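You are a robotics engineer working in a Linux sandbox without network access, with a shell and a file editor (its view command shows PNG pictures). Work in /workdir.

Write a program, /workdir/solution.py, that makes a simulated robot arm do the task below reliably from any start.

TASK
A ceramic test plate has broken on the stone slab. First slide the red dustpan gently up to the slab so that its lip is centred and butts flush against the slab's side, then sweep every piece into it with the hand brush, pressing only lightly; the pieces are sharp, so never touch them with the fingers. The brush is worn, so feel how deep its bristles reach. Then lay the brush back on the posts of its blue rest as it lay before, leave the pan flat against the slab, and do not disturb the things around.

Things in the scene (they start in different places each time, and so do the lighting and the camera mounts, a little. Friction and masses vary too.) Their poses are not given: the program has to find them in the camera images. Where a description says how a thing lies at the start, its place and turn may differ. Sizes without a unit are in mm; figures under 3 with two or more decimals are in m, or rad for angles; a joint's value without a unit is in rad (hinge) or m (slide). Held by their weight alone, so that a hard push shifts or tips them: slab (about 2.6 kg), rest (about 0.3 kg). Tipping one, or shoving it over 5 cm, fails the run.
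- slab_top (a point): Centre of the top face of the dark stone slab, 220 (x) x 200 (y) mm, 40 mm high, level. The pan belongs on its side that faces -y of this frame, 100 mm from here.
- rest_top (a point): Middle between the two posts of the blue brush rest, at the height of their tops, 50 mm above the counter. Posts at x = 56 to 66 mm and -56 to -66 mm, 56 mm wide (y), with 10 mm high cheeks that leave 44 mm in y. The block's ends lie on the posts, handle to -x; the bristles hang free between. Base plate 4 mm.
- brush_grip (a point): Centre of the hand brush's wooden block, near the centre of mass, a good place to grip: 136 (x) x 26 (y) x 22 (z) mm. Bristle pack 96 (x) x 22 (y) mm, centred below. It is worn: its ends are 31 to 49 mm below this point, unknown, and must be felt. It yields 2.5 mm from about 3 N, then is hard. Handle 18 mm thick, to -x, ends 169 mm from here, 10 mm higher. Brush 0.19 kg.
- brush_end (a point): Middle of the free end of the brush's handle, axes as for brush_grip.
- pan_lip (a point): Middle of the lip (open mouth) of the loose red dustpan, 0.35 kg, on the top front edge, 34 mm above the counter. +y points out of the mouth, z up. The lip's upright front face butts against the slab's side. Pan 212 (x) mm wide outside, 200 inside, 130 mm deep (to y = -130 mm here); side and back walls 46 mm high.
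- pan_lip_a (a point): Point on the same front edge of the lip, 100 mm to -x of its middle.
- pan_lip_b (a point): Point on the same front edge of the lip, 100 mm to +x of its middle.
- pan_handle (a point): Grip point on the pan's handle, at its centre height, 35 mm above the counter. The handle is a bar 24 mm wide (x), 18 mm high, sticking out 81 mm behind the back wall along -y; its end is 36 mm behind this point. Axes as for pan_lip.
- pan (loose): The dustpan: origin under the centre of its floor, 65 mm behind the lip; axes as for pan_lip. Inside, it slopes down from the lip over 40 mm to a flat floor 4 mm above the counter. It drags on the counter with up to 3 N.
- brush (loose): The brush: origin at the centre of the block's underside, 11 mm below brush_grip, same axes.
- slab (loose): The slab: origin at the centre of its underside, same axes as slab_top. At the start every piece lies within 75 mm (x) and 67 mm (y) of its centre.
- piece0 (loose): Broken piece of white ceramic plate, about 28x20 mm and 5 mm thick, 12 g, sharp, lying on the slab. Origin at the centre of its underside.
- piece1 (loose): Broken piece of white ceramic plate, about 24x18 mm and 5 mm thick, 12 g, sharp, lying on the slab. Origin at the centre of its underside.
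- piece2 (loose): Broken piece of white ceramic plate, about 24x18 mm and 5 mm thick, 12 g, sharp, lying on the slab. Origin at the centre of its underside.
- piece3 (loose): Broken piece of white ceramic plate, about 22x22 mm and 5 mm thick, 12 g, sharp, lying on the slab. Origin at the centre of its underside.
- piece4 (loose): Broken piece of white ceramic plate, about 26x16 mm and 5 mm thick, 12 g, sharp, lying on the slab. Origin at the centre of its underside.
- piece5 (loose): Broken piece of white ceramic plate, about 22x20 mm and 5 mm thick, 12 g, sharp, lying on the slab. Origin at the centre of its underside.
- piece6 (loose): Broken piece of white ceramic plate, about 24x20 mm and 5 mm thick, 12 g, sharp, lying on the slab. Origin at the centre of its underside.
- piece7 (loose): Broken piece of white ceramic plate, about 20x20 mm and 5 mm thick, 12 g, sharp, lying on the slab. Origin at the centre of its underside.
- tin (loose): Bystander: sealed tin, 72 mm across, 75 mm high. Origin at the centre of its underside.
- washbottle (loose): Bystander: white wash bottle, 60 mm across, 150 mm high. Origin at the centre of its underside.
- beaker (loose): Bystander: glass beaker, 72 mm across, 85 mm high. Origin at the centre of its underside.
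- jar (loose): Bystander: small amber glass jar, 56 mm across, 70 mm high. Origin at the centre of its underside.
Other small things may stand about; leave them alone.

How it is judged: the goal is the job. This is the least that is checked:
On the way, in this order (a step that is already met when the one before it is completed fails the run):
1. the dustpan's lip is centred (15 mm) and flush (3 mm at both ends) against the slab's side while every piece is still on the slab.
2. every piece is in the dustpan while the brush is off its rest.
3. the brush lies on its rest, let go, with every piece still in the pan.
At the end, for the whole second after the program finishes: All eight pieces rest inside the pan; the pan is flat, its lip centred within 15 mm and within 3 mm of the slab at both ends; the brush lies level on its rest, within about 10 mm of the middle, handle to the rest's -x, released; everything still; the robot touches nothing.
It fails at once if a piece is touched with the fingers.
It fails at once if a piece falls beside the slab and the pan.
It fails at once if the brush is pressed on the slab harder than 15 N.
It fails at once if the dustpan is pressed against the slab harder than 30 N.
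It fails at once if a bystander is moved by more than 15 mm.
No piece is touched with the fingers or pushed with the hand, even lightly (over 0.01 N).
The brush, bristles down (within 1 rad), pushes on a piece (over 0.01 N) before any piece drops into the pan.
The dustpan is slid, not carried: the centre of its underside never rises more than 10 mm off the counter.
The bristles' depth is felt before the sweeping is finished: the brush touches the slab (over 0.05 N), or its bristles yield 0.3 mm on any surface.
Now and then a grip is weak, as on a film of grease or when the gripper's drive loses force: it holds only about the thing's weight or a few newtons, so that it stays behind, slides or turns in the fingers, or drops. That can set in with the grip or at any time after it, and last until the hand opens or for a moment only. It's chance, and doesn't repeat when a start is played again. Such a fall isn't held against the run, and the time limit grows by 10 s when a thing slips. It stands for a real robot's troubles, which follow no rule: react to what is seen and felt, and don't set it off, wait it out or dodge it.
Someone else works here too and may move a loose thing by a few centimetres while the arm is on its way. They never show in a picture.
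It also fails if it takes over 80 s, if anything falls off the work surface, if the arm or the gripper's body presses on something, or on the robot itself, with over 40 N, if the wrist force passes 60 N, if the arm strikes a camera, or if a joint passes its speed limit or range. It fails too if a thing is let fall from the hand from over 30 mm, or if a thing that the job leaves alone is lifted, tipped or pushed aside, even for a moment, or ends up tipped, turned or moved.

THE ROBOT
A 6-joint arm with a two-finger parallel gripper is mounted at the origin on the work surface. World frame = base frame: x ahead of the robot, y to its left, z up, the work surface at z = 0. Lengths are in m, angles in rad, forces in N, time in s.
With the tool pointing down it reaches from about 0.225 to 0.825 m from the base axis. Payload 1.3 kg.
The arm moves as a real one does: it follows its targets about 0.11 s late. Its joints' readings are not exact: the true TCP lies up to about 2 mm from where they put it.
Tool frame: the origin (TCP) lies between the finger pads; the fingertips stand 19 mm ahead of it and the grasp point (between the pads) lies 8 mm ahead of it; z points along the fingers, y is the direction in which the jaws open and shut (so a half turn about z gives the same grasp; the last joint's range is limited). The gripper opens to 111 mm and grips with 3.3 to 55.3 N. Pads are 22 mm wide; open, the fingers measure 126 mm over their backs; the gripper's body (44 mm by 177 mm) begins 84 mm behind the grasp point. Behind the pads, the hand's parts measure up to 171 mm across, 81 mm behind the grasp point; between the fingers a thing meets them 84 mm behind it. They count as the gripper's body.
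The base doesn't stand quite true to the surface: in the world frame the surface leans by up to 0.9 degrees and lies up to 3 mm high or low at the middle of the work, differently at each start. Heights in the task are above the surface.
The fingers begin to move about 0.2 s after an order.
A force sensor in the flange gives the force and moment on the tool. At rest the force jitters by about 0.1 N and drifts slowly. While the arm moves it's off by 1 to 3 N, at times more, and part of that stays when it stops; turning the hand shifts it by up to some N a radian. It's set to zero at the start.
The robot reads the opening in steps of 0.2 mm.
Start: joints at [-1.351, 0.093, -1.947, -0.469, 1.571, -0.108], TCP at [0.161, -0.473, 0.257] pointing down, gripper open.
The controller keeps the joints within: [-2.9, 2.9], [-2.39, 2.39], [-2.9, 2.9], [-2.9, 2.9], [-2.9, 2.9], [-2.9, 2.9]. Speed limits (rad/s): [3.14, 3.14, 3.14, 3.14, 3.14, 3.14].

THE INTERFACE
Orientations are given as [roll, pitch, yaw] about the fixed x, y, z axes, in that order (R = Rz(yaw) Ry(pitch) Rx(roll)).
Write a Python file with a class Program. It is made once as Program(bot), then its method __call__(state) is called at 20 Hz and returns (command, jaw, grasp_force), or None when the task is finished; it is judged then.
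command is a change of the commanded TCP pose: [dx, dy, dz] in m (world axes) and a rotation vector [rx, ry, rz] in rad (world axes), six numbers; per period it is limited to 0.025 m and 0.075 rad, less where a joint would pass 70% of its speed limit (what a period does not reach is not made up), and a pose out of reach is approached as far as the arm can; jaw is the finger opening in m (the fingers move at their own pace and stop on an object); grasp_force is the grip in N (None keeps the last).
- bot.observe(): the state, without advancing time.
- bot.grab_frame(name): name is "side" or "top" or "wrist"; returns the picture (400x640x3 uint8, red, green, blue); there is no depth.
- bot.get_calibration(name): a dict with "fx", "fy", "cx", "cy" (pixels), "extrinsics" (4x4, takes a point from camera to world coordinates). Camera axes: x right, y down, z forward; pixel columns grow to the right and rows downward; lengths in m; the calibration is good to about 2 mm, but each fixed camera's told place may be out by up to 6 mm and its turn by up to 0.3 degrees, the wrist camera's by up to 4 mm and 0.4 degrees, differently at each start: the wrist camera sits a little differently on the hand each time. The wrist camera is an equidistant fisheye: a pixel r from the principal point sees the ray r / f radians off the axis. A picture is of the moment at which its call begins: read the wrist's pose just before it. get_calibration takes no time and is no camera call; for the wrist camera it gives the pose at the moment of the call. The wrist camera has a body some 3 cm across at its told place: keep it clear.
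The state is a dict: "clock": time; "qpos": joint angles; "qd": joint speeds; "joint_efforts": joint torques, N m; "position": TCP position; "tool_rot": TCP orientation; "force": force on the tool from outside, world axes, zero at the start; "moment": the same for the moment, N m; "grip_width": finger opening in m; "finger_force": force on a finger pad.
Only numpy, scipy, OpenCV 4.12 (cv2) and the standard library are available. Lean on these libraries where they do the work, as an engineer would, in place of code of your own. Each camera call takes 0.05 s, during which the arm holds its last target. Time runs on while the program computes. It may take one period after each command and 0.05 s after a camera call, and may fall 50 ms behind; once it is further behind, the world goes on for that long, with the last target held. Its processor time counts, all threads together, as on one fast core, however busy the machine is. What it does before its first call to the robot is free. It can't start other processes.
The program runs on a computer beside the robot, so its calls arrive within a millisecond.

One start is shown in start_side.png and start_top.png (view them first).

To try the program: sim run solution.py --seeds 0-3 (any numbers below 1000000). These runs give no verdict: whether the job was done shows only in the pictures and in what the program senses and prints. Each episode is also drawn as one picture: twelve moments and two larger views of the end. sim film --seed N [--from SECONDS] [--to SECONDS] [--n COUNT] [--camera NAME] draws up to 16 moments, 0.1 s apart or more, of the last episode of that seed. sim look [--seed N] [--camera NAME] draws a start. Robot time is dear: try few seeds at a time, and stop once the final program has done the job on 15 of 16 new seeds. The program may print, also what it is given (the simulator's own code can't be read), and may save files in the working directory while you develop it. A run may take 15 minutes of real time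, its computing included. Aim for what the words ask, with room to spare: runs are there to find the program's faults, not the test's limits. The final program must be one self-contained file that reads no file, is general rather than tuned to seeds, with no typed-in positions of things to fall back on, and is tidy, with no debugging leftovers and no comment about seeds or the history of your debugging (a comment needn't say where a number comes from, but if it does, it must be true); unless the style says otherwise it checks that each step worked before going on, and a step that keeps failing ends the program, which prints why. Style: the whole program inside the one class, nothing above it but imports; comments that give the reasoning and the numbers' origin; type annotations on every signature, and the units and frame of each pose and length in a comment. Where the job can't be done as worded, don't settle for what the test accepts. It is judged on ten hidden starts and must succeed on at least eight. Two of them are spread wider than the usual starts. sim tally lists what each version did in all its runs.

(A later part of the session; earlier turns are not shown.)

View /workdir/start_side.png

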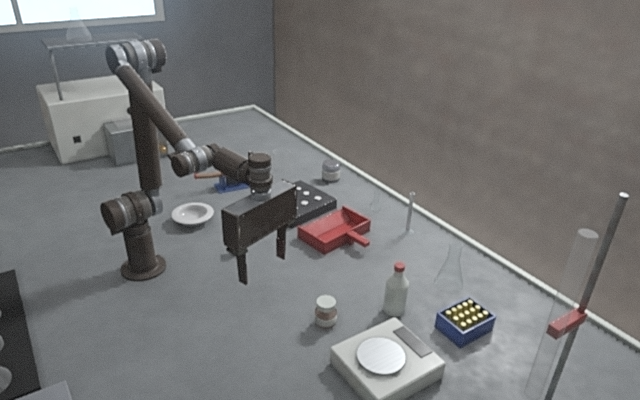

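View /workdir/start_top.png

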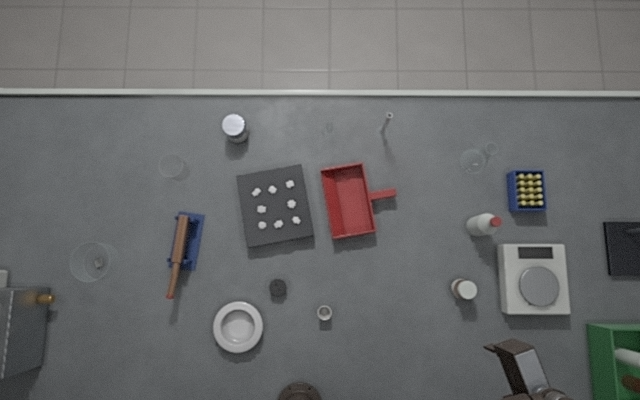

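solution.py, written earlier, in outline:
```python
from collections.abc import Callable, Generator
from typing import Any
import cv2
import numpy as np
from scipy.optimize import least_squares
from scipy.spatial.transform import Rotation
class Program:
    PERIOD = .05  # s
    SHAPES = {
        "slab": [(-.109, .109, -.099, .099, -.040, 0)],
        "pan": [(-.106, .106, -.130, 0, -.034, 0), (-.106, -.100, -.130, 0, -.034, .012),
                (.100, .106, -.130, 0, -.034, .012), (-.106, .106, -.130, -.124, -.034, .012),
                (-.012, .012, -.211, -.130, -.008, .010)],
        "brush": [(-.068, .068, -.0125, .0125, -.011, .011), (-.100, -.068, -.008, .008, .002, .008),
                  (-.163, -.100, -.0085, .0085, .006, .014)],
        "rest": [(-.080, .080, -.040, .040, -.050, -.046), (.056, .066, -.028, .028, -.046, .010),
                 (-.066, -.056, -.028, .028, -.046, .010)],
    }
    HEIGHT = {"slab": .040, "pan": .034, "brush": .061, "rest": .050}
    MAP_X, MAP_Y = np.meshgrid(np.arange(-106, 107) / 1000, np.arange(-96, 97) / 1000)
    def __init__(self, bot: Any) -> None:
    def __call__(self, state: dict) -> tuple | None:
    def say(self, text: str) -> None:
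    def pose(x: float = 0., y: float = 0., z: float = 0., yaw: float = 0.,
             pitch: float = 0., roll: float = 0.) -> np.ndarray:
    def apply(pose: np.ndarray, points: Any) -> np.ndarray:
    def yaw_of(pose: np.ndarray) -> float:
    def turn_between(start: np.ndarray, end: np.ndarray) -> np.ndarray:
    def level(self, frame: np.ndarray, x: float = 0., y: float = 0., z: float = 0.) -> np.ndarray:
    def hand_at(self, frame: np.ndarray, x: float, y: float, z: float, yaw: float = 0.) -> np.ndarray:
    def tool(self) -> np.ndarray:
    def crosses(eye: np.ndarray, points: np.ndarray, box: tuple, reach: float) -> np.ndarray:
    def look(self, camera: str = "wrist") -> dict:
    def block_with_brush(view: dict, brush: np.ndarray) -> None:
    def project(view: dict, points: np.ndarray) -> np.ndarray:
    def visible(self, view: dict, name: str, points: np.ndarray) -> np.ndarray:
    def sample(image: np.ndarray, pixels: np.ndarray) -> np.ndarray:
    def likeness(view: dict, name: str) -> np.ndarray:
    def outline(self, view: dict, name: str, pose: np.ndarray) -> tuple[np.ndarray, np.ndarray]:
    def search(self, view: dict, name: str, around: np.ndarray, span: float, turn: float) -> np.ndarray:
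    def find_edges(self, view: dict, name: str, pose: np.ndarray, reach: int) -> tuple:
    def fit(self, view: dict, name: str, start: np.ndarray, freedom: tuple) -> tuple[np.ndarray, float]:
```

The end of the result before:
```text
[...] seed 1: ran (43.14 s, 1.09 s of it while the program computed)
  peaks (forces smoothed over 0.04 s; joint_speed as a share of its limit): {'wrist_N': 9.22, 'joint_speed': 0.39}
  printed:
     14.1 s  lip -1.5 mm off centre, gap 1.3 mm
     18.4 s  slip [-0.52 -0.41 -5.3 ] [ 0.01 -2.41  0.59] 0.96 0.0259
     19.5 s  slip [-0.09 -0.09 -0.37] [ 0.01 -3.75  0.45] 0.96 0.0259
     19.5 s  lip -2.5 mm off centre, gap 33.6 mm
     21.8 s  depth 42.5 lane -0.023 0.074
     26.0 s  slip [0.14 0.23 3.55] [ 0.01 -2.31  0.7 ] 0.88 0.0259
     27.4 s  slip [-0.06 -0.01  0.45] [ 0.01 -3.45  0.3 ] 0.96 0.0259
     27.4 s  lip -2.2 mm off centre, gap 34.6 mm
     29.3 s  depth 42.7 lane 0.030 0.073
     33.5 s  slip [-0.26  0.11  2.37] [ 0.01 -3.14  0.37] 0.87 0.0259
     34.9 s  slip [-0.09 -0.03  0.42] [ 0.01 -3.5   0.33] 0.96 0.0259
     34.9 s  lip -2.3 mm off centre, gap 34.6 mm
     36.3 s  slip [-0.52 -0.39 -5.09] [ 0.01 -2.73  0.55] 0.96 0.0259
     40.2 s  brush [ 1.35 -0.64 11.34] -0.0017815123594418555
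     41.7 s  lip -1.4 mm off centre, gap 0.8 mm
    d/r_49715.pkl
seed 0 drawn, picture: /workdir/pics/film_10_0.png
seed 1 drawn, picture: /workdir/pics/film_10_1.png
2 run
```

```bash
cd /workdir; cat > show.py <<'E'
import pickle,cv2,numpy as np,sys
from solution import Program
P=Program(None)
L,V,F,M=pickle.load(open('d/r_%s.pkl'%sys.argv[1],'rb'))
ids=[int(a) for a in sys.argv[2:]] or range(len(V))
np.set_printoptions(precision=1,suppress=True,linewidth=200)
ims=[]
for i in ids:
    t,v,th,held=V[i]; im=v['image'][...,::-1].copy(); last={}
    for f in F:
        if f[0]==i:
            print(i,round(t,1),f[1],f[3][:3,3]*1e3,np.degrees(P.turn_between(np.eye(4),f[3])).round(2).tolist(),round(f[4],2))
            if f[1] not in last or f[4]>=last[f[1]][4]-.05: last[f[1]]=f
    for n,f in last.items():
        pts=P.apply(f[3],P.outline(v,n,f[3])[0]); pts=pts[P.visible(v,n,pts)]
        for u in P.project(v,pts): cv2.circle(im,(int(u[0]+.5),int(u[1]+.5)),0,(0,255,0),-1)
    for m in M:
        if m[0]==i: im[:97,:107]=cv2.resize(m[1].astype(np.uint8)*255,(107,97))[...,None]
    cv2.putText(im,'%d t=%.1f'%(i,t),(500,20),0,.6,(0,255,255),2); ims.append(im)
while len(ims)%3: ims.append(0*im)
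cv2.imwrite('m.png',np.vstack([np.hstack(ims[i:i+3]) for i in range(0,len(ims),3)]))
E
cat > tr.py <<'E'
import pickle,numpy as np,sys
L,V,F,M=pickle.load(open('d/r_%s.pkl'%sys.argv[1],'rb'))
np.set_printoptions(precision=2,suppress=True,linewidth=220,formatter={'float':lambda x:'%7.2f'%x})
for st,T,j,n in [l for l in L if float(sys.argv[2])<=l[0]['clock']<=float(sys.argv[3])][::int(sys.argv[4])]:
    print('%.2f'%st['clock'],st['position']*1e3,(T[:3,3]-st['position'])*1e3,st['force'],st['moment'],'%.1f %.1f'%(st['grip_width']*1e3,st['finger_force']),n)
E
python3 show.py 71013; python3 tr.py 71013 0 15 4
```

View /workdir/m.png

View /workdir/pics/film_10_1.png

```text
0 0.0 pan [577.   24.9  34. ] [0.0, 0.0, -4.67] 0.99
0 0.0 slab [671.2 171.3  40. ] [0.0, 0.0, 13.57] 0.41
0 0.0 brush [547.4 437.2  61. ] [0.0, 0.0, -9.71] 0.89
1 3.6 slab [667.7 176.1  30.8] [0.43, -1.24, 17.05] 0.24
1 3.6 slab [637.1 173.9  39.7] [-0.01, 0.33, -11.01] 0.62
1 3.6 pan [568.9  28.7  34. ] [0.01, 0.33, -4.4] 1.0
2 5.0 pan [568.   31.6  34. ] [0.01, 0.33, -4.17] 0.94
3 6.1 pan [566.5  31.6  34. ] [0.01, 0.33, -3.83] 0.95
4 6.8 pan [567.5  31.7  34. ] [0.01, 0.33, -4.07] 0.84
4 6.8 pan [567.5  31.7  34. ] [0.01, 0.33, -4.07] 0.84
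5 8.1 pan [567.5  31.7  34. ] [0.01, 0.33, -4.07] 0.0
5 8.1 pan [614.4  67.6  34. ] [0.03, 0.33, -10.53] 0.85
6 8.5 pan [616.4  68.7  34. ] [0.03, 0.33, -10.88] 0.83
6 8.5 pan [616.4  68.7  34. ] [0.03, 0.33, -10.89] 0.83
7 14.4 slab [639.8 168.3  53.9] [-2.66, 0.84, -10.94] 0.49
7 14.4 slab [584.7 178.9  47.2] [1.44, 0.45, -10.9] 0.96
7 14.4 pan [616.   70.   38.3] [1.44, 0.45, -11.12] 0.99
8 16.6 slab [586.7 181.6  55.1] [11.45, -0.45, -11.33] 0.9
8 16.6 pan [617.7  77.2  28.9] [11.45, -0.47, -11.09] 0.39
8 16.6 pan [617.1  77.5  27.7] [11.45, -0.49, -10.97] 0.4
9 16.7 pan [616.7  77.5  28.9] [11.45, -0.5, -10.82] 0.42
9 16.7 pan [616.5  77.8  27.8] [11.45, -0.5, -10.8] 0.41
10 16.8 pan [617.2  77.3  28.9] [11.45, -0.48, -10.98] 0.4
10 16.8 pan [616.9  77.6  27.8] [11.45, -0.49, -10.92] 0.4
0.00 [ 161.23 -468.68  252.83] [   0.64    0.77   -0.03] [   0.00    0.00    0.00] [  -0.00   -0.00    0.00] 111.1 0.0 dock_pan/slide_pan/reach/glide
1.31 [ 161.25 -468.06  255.28] [  14.90   17.41   -3.12] [  -0.97   -0.28    0.12] [  -0.03    0.01   -0.01] 111.1 0.0 dock_pan/slide_pan/reach/glide
1.51 [ 180.52 -446.36  255.71] [  25.86   32.26   -4.93] [   0.43   -0.18   -0.53] [  -0.03    0.00   -0.01] 110.1 0.0 dock_pan/slide_pan/reach/glide
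1.71 [ 213.85 -406.17  254.48] [  34.98   43.38   -5.62] [   0.67   -0.06   -0.40] [  -0.01   -0.02   -0.01] 110.1 0.0 dock_pan/slide_pan/reach/glide
1.91 [ 259.26 -352.32  252.73] [  40.47   51.07   -6.16] [   0.85   -0.89   -0.09] [  -0.01   -0.01   -0.00] 110.1 0.0 dock_pan/slide_pan/reach/glide
2.11 [ 311.93 -289.65  250.55] [  43.40   55.60   -6.50] [   0.79   -0.14    0.00] [  -0.01   -0.03    0.01] 110.1 0.0 dock_pan/slide_pan/reach/glide
2.31 [ 366.50 -220.28  248.36] [  45.36   54.56   -6.86] [   0.95    0.52    1.13] [  -0.00   -0.04   -0.01] 110.1 0.0 dock_pan/slide_pan/reach/glide
2.51 [ 422.65 -148.70  244.90] [  42.92   47.91   -5.83] [   0.64   -1.46   -1.09] [  -0.02   -0.05   -0.01] 110.1 0.0 dock_pan/slide_pan/reach/glide
2.71 [ 474.35  -85.14  242.94] [  38.36   41.34   -6.00] [   1.82    0.37   -1.25] [   0.04   -0.07   -0.01] 110.1 0.0 dock_pan/slide_pan/reach/glide
2.91 [ 518.99  -31.52  241.63] [  30.53   32.21   -6.36] [   2.86   -1.42   -0.55] [  -0.01   -0.09    0.00] 110.1 0.0 dock_pan/slide_pan/reach/glide
3.11 [ 551.84    8.97  240.14] [  20.41   19.20   -5.89] [   3.44    0.16   -0.40] [   0.01   -0.10   -0.01] 110.1 0.0 dock_pan/slide_pan/reach/glide
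3.31 [ 570.70   30.51  239.42] [   7.10    4.37   -5.42] [   3.12   -1.13   -0.65] [   0.02   -0.10   -0.00] 110.1 0.0 dock_pan/slide_pan/reach/wait
3.51 [ 576.00   31.62  238.97] [   1.81    3.25   -4.97] [   2.27   -0.87   -0.45] [  -0.01   -0.07   -0.01] 110.1 0.0 dock_pan/slide_pan/reach/wait
3.83 [ 577.16   31.37  238.34] [  -1.93  -11.65   -7.64] [   2.22   -0.67   -0.13] [   0.04   -0.07    0.01] 110.1 0.0 dock_pan/slide_pan/reach/glide
4.03 [ 577.57    9.36  227.15] [  -7.42  -32.27  -25.47] [   1.85   -0.04    0.60] [   0.04   -0.06   -0.01] 100.2 0.0 dock_pan/slide_pan/reach/glide
4.23 [ 572.11  -38.79  194.35] [  -8.52  -39.15  -30.14] [   2.47   -1.80    0.41] [  -0.00   -0.09    0.00] 80.6 0.0 dock_pan/slide_pan/reach/glide
4.43 [ 565.43  -93.98  156.89] [  -7.50  -31.55  -25.07] [   1.86   -0.83   -0.33] [  -0.02   -0.10    0.01] 80.0 0.0 dock_pan/slide_pan/reach/glide
4.63 [ 558.17 -142.56  128.01] [  -2.66   -3.25  -10.00] [   3.44   -1.38   -0.97] [  -0.05   -0.10   -0.01] 80.0 0.0 dock_pan/slide_pan/reach/glide
4.83 [ 556.36 -151.31  119.13] [  -0.85    5.50   -1.12] [   2.36   -1.63   -0.36] [  -0.07   -0.06    0.01] 80.0 0.0 dock_pan/slide_pan/reach/wait
5.08 [ 557.49 -145.22  118.46] [  -2.06    0.41   -5.72] [   2.49   -1.32   -0.29] [  -0.04   -0.08   -0.00] 80.0 0.0 dock_pan/slide_pan/glide
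5.28 [ 556.67 -143.79  107.95] [  -1.38    0.81   -6.62] [   2.89   -1.49   -0.63] [  -0.01   -0.08   -0.00] 80.0 0.0 dock_pan/slide_pan/close_in/reach/glide
5.48 [ 557.47 -143.92   95.94] [  -2.17    0.94  -22.92] [   2.39   -1.61    0.91] [  -0.04   -0.09   -0.00] 80.0 0.0 dock_pan/slide_pan/close_in/reach/glide
5.68 [ 556.53 -143.38   63.49] [  -1.24    0.40  -18.79] [   3.00   -0.52    0.54] [  -0.04   -0.10    0.00] 80.0 0.0 dock_pan/slide_pan/close_in/reach/glide
5.88 [ 555.68 -143.30   43.04] [  -0.39    0.32   -0.02] [   2.57   -1.25   -0.26] [  -0.03   -0.09   -0.01] 80.0 0.0 dock_pan/slide_pan/close_in/reach/wait
6.08 [ 556.56 -143.67   43.18] [  -1.27    0.69   -0.16] [   2.59   -0.83   -0.28] [  -0.02   -0.09    0.01] 80.0 0.0 dock_pan/slide_pan/set_jaw/wait
6.33 [ 556.53 -143.69   43.15] [  -1.24    0.71   -0.14] [   2.52   -1.00   -0.25] [  -0.02   -0.07    0.00] 80.0 0.0 dock_pan/slide_pan/set_jaw/wait
6.53 [ 556.56 -143.71   43.18] [  -1.26    0.73   -0.16] [   2.59   -1.02    0.00] [  -0.02   -0.09   -0.01] 54.9 0.0 dock_pan/slide_pan/set_jaw/wait
6.73 [ 556.51 -143.70   43.15] [  -1.22    0.72   -0.14] [   4.37   -1.77   -1.66] [  -0.06   -0.21   -0.06] 24.0 15.5 dock_pan/slide_pan/set_jaw/wait
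6.98 [ 556.69 -143.74   43.11] [   1.80    5.21   -0.13] [   2.12   -0.26    2.07] [   0.11    0.04   -0.00] 23.8 15.0 dock_pan/slide_pan/reach/glide
7.18 [ 557.36 -143.76   42.01] [   8.62   15.71    0.90] [  -0.22   -1.55    4.02] [  -0.22    0.31    0.18] 24.0 15.0 dock_pan/slide_pan/reach/glide
7.38 [ 566.97 -132.45   42.17] [   7.67   16.52    0.67] [   2.42   -1.97    2.24] [  -0.22    0.07    0.02] 23.8 15.0 dock_pan/slide_pan/reach/glide
7.58 [ 576.01 -119.22   42.27] [   5.34   12.66    0.50] [   2.79   -2.81    1.94] [  -0.30    0.13    0.06] 23.8 15.0 dock_pan/slide_pan/reach/glide
7.78 [ 582.54 -108.11   42.33] [   0.68    4.16    0.42] [   2.69   -2.12    1.79] [  -0.27    0.12    0.06] 23.8 15.0 dock_pan/slide_pan/reach/wait
7.98 [ 583.76 -105.70   42.33] [  -0.54    1.76    0.42] [   2.44   -3.03    1.74] [  -0.31    0.10    0.06] 23.8 15.0 dock_pan/slide_pan/reach/wait
8.23 [ 583.98 -105.18   42.33] [  -0.09    1.79    0.17] [   2.34   -2.77    1.70] [  -0.27    0.13    0.08] 23.8 15.0 dock_pan/slide_pan/reach/wait
8.43 [ 584.77 -104.28   42.35] [  -0.89    0.88    0.16] [   1.75   -2.62    2.49] [  -0.18    0.21    0.10] 23.8 15.0 dock_pan/slide_pan/reach/wait
8.68 [ 584.84 -104.20   42.34] [  -0.73    1.99    0.16] [   1.84   -2.35    2.24] [  -0.17    0.21    0.10] 23.8 15.0 dock_pan/slide_pan/feel
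8.88 [ 585.12 -103.57   42.35] [  -0.70    2.92    0.15] [   2.42   -3.03    1.57] [  -0.26    0.13    0.04] 23.8 15.0 dock_pan/slide_pan/feel
9.08 [ 585.50 -101.82   42.38] [  -0.78    2.75    0.12] [   2.35   -3.31    1.56] [  -0.26    0.07   -0.01] 23.8 15.0 dock_pan/slide_pan/feel
9.28 [ 585.82 -100.05   42.40] [  -0.79    2.55    0.10] [   2.97   -3.07    1.68] [  -0.24    0.05    0.00] 23.8 15.0 dock_pan/slide_pan/feel
9.48 [ 586.08  -98.47   42.40] [  -0.75    2.54    0.10] [   3.04   -3.12    1.52] [  -0.25    0.06    0.00] 23.8 15.0 dock_pan/slide_pan/feel
9.68 [ 586.34  -96.94   42.40] [  -0.70    2.58    0.10] [   3.04   -3.38    1.54] [  -0.25    0.05   -0.01] 23.8 15.0 dock_pan/slide_pan/feel
9.88 [ 586.49  -96.14   42.39] [  -0.54    3.35    0.11] [   3.43   -4.38    0.84] [  -0.44   -0.07    0.04] 23.8 15.0 dock_pan/slide_pan/feel
10.08 [ 586.58  -95.93   42.38] [  -0.33    4.71    0.12] [   3.60   -5.37   -0.07] [  -0.70   -0.10    0.09] 23.8 15.0 dock_pan/slide_pan/feel
10.28 [ 586.83  -95.09   42.44] [  -0.27    5.44    0.06] [   3.84   -6.90   -0.61] [  -0.96   -0.14    0.14] 23.8 15.0 dock_pan/slide_pan/feel
10.48 [ 587.46  -91.91   42.51] [  -0.60    3.83   -0.02] [   4.02   -6.32   -0.23] [  -0.92   -0.13    0.14] 23.8 15.0 dock_pan/slide_pan/feel
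10.68 [ 587.95  -89.46   42.58] [  -0.78    2.95   -0.08] [   4.37   -6.52    0.15] [  -0.93   -0.20    0.11] 23.8 15.0 dock_pan/slide_pan/feel
10.88 [ 588.15  -88.36   42.57] [  -0.92    2.16   -0.08] [   3.84   -7.31    0.01] [  -1.05   -0.15    0.14] 23.8 15.0 dock_pan/slide_pan/feel
11.08 [ 588.18  -88.36   42.59] [  -0.95    2.16   -0.10] [   3.94   -7.70   -0.60] [  -1.08   -0.17    0.16] 23.8 15.0 dock_pan/slide_pan/wait
11.28 [ 588.17  -88.34   42.59] [  -0.94    2.14   -0.10] [   3.89   -7.71   -0.64] [  -1.09   -0.17    0.16] 23.8 15.0 dock_pan/slide_pan/set_jaw/wait
11.48 [ 590.02  -73.40   41.84] [  -2.79  -12.79    0.66] [   3.05   -0.86   -1.15] [  -0.02   -0.10   -0.01] 41.2 0.0 dock_pan/slide_pan/set_jaw/wait
11.68 [ 588.74  -81.26   41.78] [  -1.51   -4.94    0.72] [   3.33   -1.81    0.41] [  -0.06   -0.11    0.01] 68.1 0.0 dock_pan/slide_pan/set_jaw/wait
11.88 [ 588.56  -81.68   41.68] [  -1.33   -4.51   13.24] [   3.34   -1.83   -0.21] [  -0.05   -0.14    0.00] 69.9 0.0 dock_pan/check_pan/rise/glide
12.08 [ 587.16  -79.40   57.29] [   0.07   -6.80   30.29] [   3.71   -1.35   -0.46] [  -0.06   -0.11    0.00] 70.1 0.0 dock_pan/check_pan/rise/glide
12.28 [ 589.06  -77.95   88.59] [  -1.86   -7.86   11.69] [   3.17   -1.27    0.03] [  -0.04   -0.12   -0.00] 70.1 0.0 dock_pan/check_pan/reach/glide
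12.48 [ 587.67  -81.11   98.04] [  -1.20    3.96    8.44] [   3.17   -0.98   -0.31] [  -0.06   -0.13    0.01] 70.1 0.0 dock_pan/check_pan/reach/glide
12.68 [ 585.81  -82.41  108.05] [  -0.85   23.18   11.29] [   2.36   -2.37   -0.73] [  -0.08   -0.09   -0.01] 94.9 0.0 dock_pan/check_pan/reach/glide
12.88 [ 584.96  -60.24  122.48] [  -2.07   25.46   14.39] [   0.96   -0.29   -0.10] [  -0.02   -0.05   -0.00] 109.7 0.0 dock_pan/check_pan/reach/glide
13.08 [ 582.07  -34.61  139.99] [  -1.57   28.06   17.13] [   1.25   -0.08    0.08] [   0.02    0.01   -0.01] 110.1 0.0 dock_pan/check_pan/reach/glide
13.28 [ 580.02   -5.93  160.68] [  -1.98   28.63   17.42] [  -1.95    0.01   -1.24] [  -0.01    0.06    0.00] 110.1 0.0 dock_pan/check_pan/reach/glide
13.48 [ 577.86   23.87  181.54] [  -2.14   26.38   16.32] [  -4.53    0.43   -0.19] [  -0.01    0.13    0.02] 110.1 0.0 dock_pan/check_pan/reach/glide
13.68 [ 575.46   54.73  200.60] [  -1.69   18.59   13.81] [  -4.34   -0.33   -0.09] [   0.00    0.18    0.01] 110.1 0.0 dock_pan/check_pan/reach/glide
13.88 [ 573.69   76.01  215.93] [  -1.26   13.18    9.86] [  -6.94   -1.54   -0.51] [   0.05    0.22    0.03] 110.1 0.0 dock_pan/check_pan/reach/glide
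14.08 [ 572.61   89.19  225.62] [  -0.67    5.89    4.39] [  -6.87   -1.88    0.76] [  -0.06    0.24    0.06] 110.1 0.0 dock_pan/check_pan/reach/glide
14.28 [ 572.53   93.00  228.80] [  -0.60    2.08    1.21] [  -7.01   -2.39   -0.24] [  -0.08    0.25    0.04] 110.1 0.0 dock_pan/check_pan/reach/wait
14.53 [ 572.73   93.45  229.54] [  -0.40    1.45    0.54] [  -6.69   -2.51   -0.06] [  -0.08    0.25    0.05] 110.1 0.0 dock_pan/slide_pan/reach/glide
14.73 [ 573.65   93.54  230.79] [   1.60    0.10   -0.19] [  -6.90   -2.36   -0.32] [  -0.06    0.23    0.05] 110.1 0.0 dock_pan/slide_pan/reach/glide
14.93 [ 576.77   93.74  235.17] [   3.63   -2.32   -3.64] [  -6.25   -1.67   -0.71] [  -0.05    0.23    0.04] 110.1 0.0 dock_pan/slide_pan/reach/glide
```

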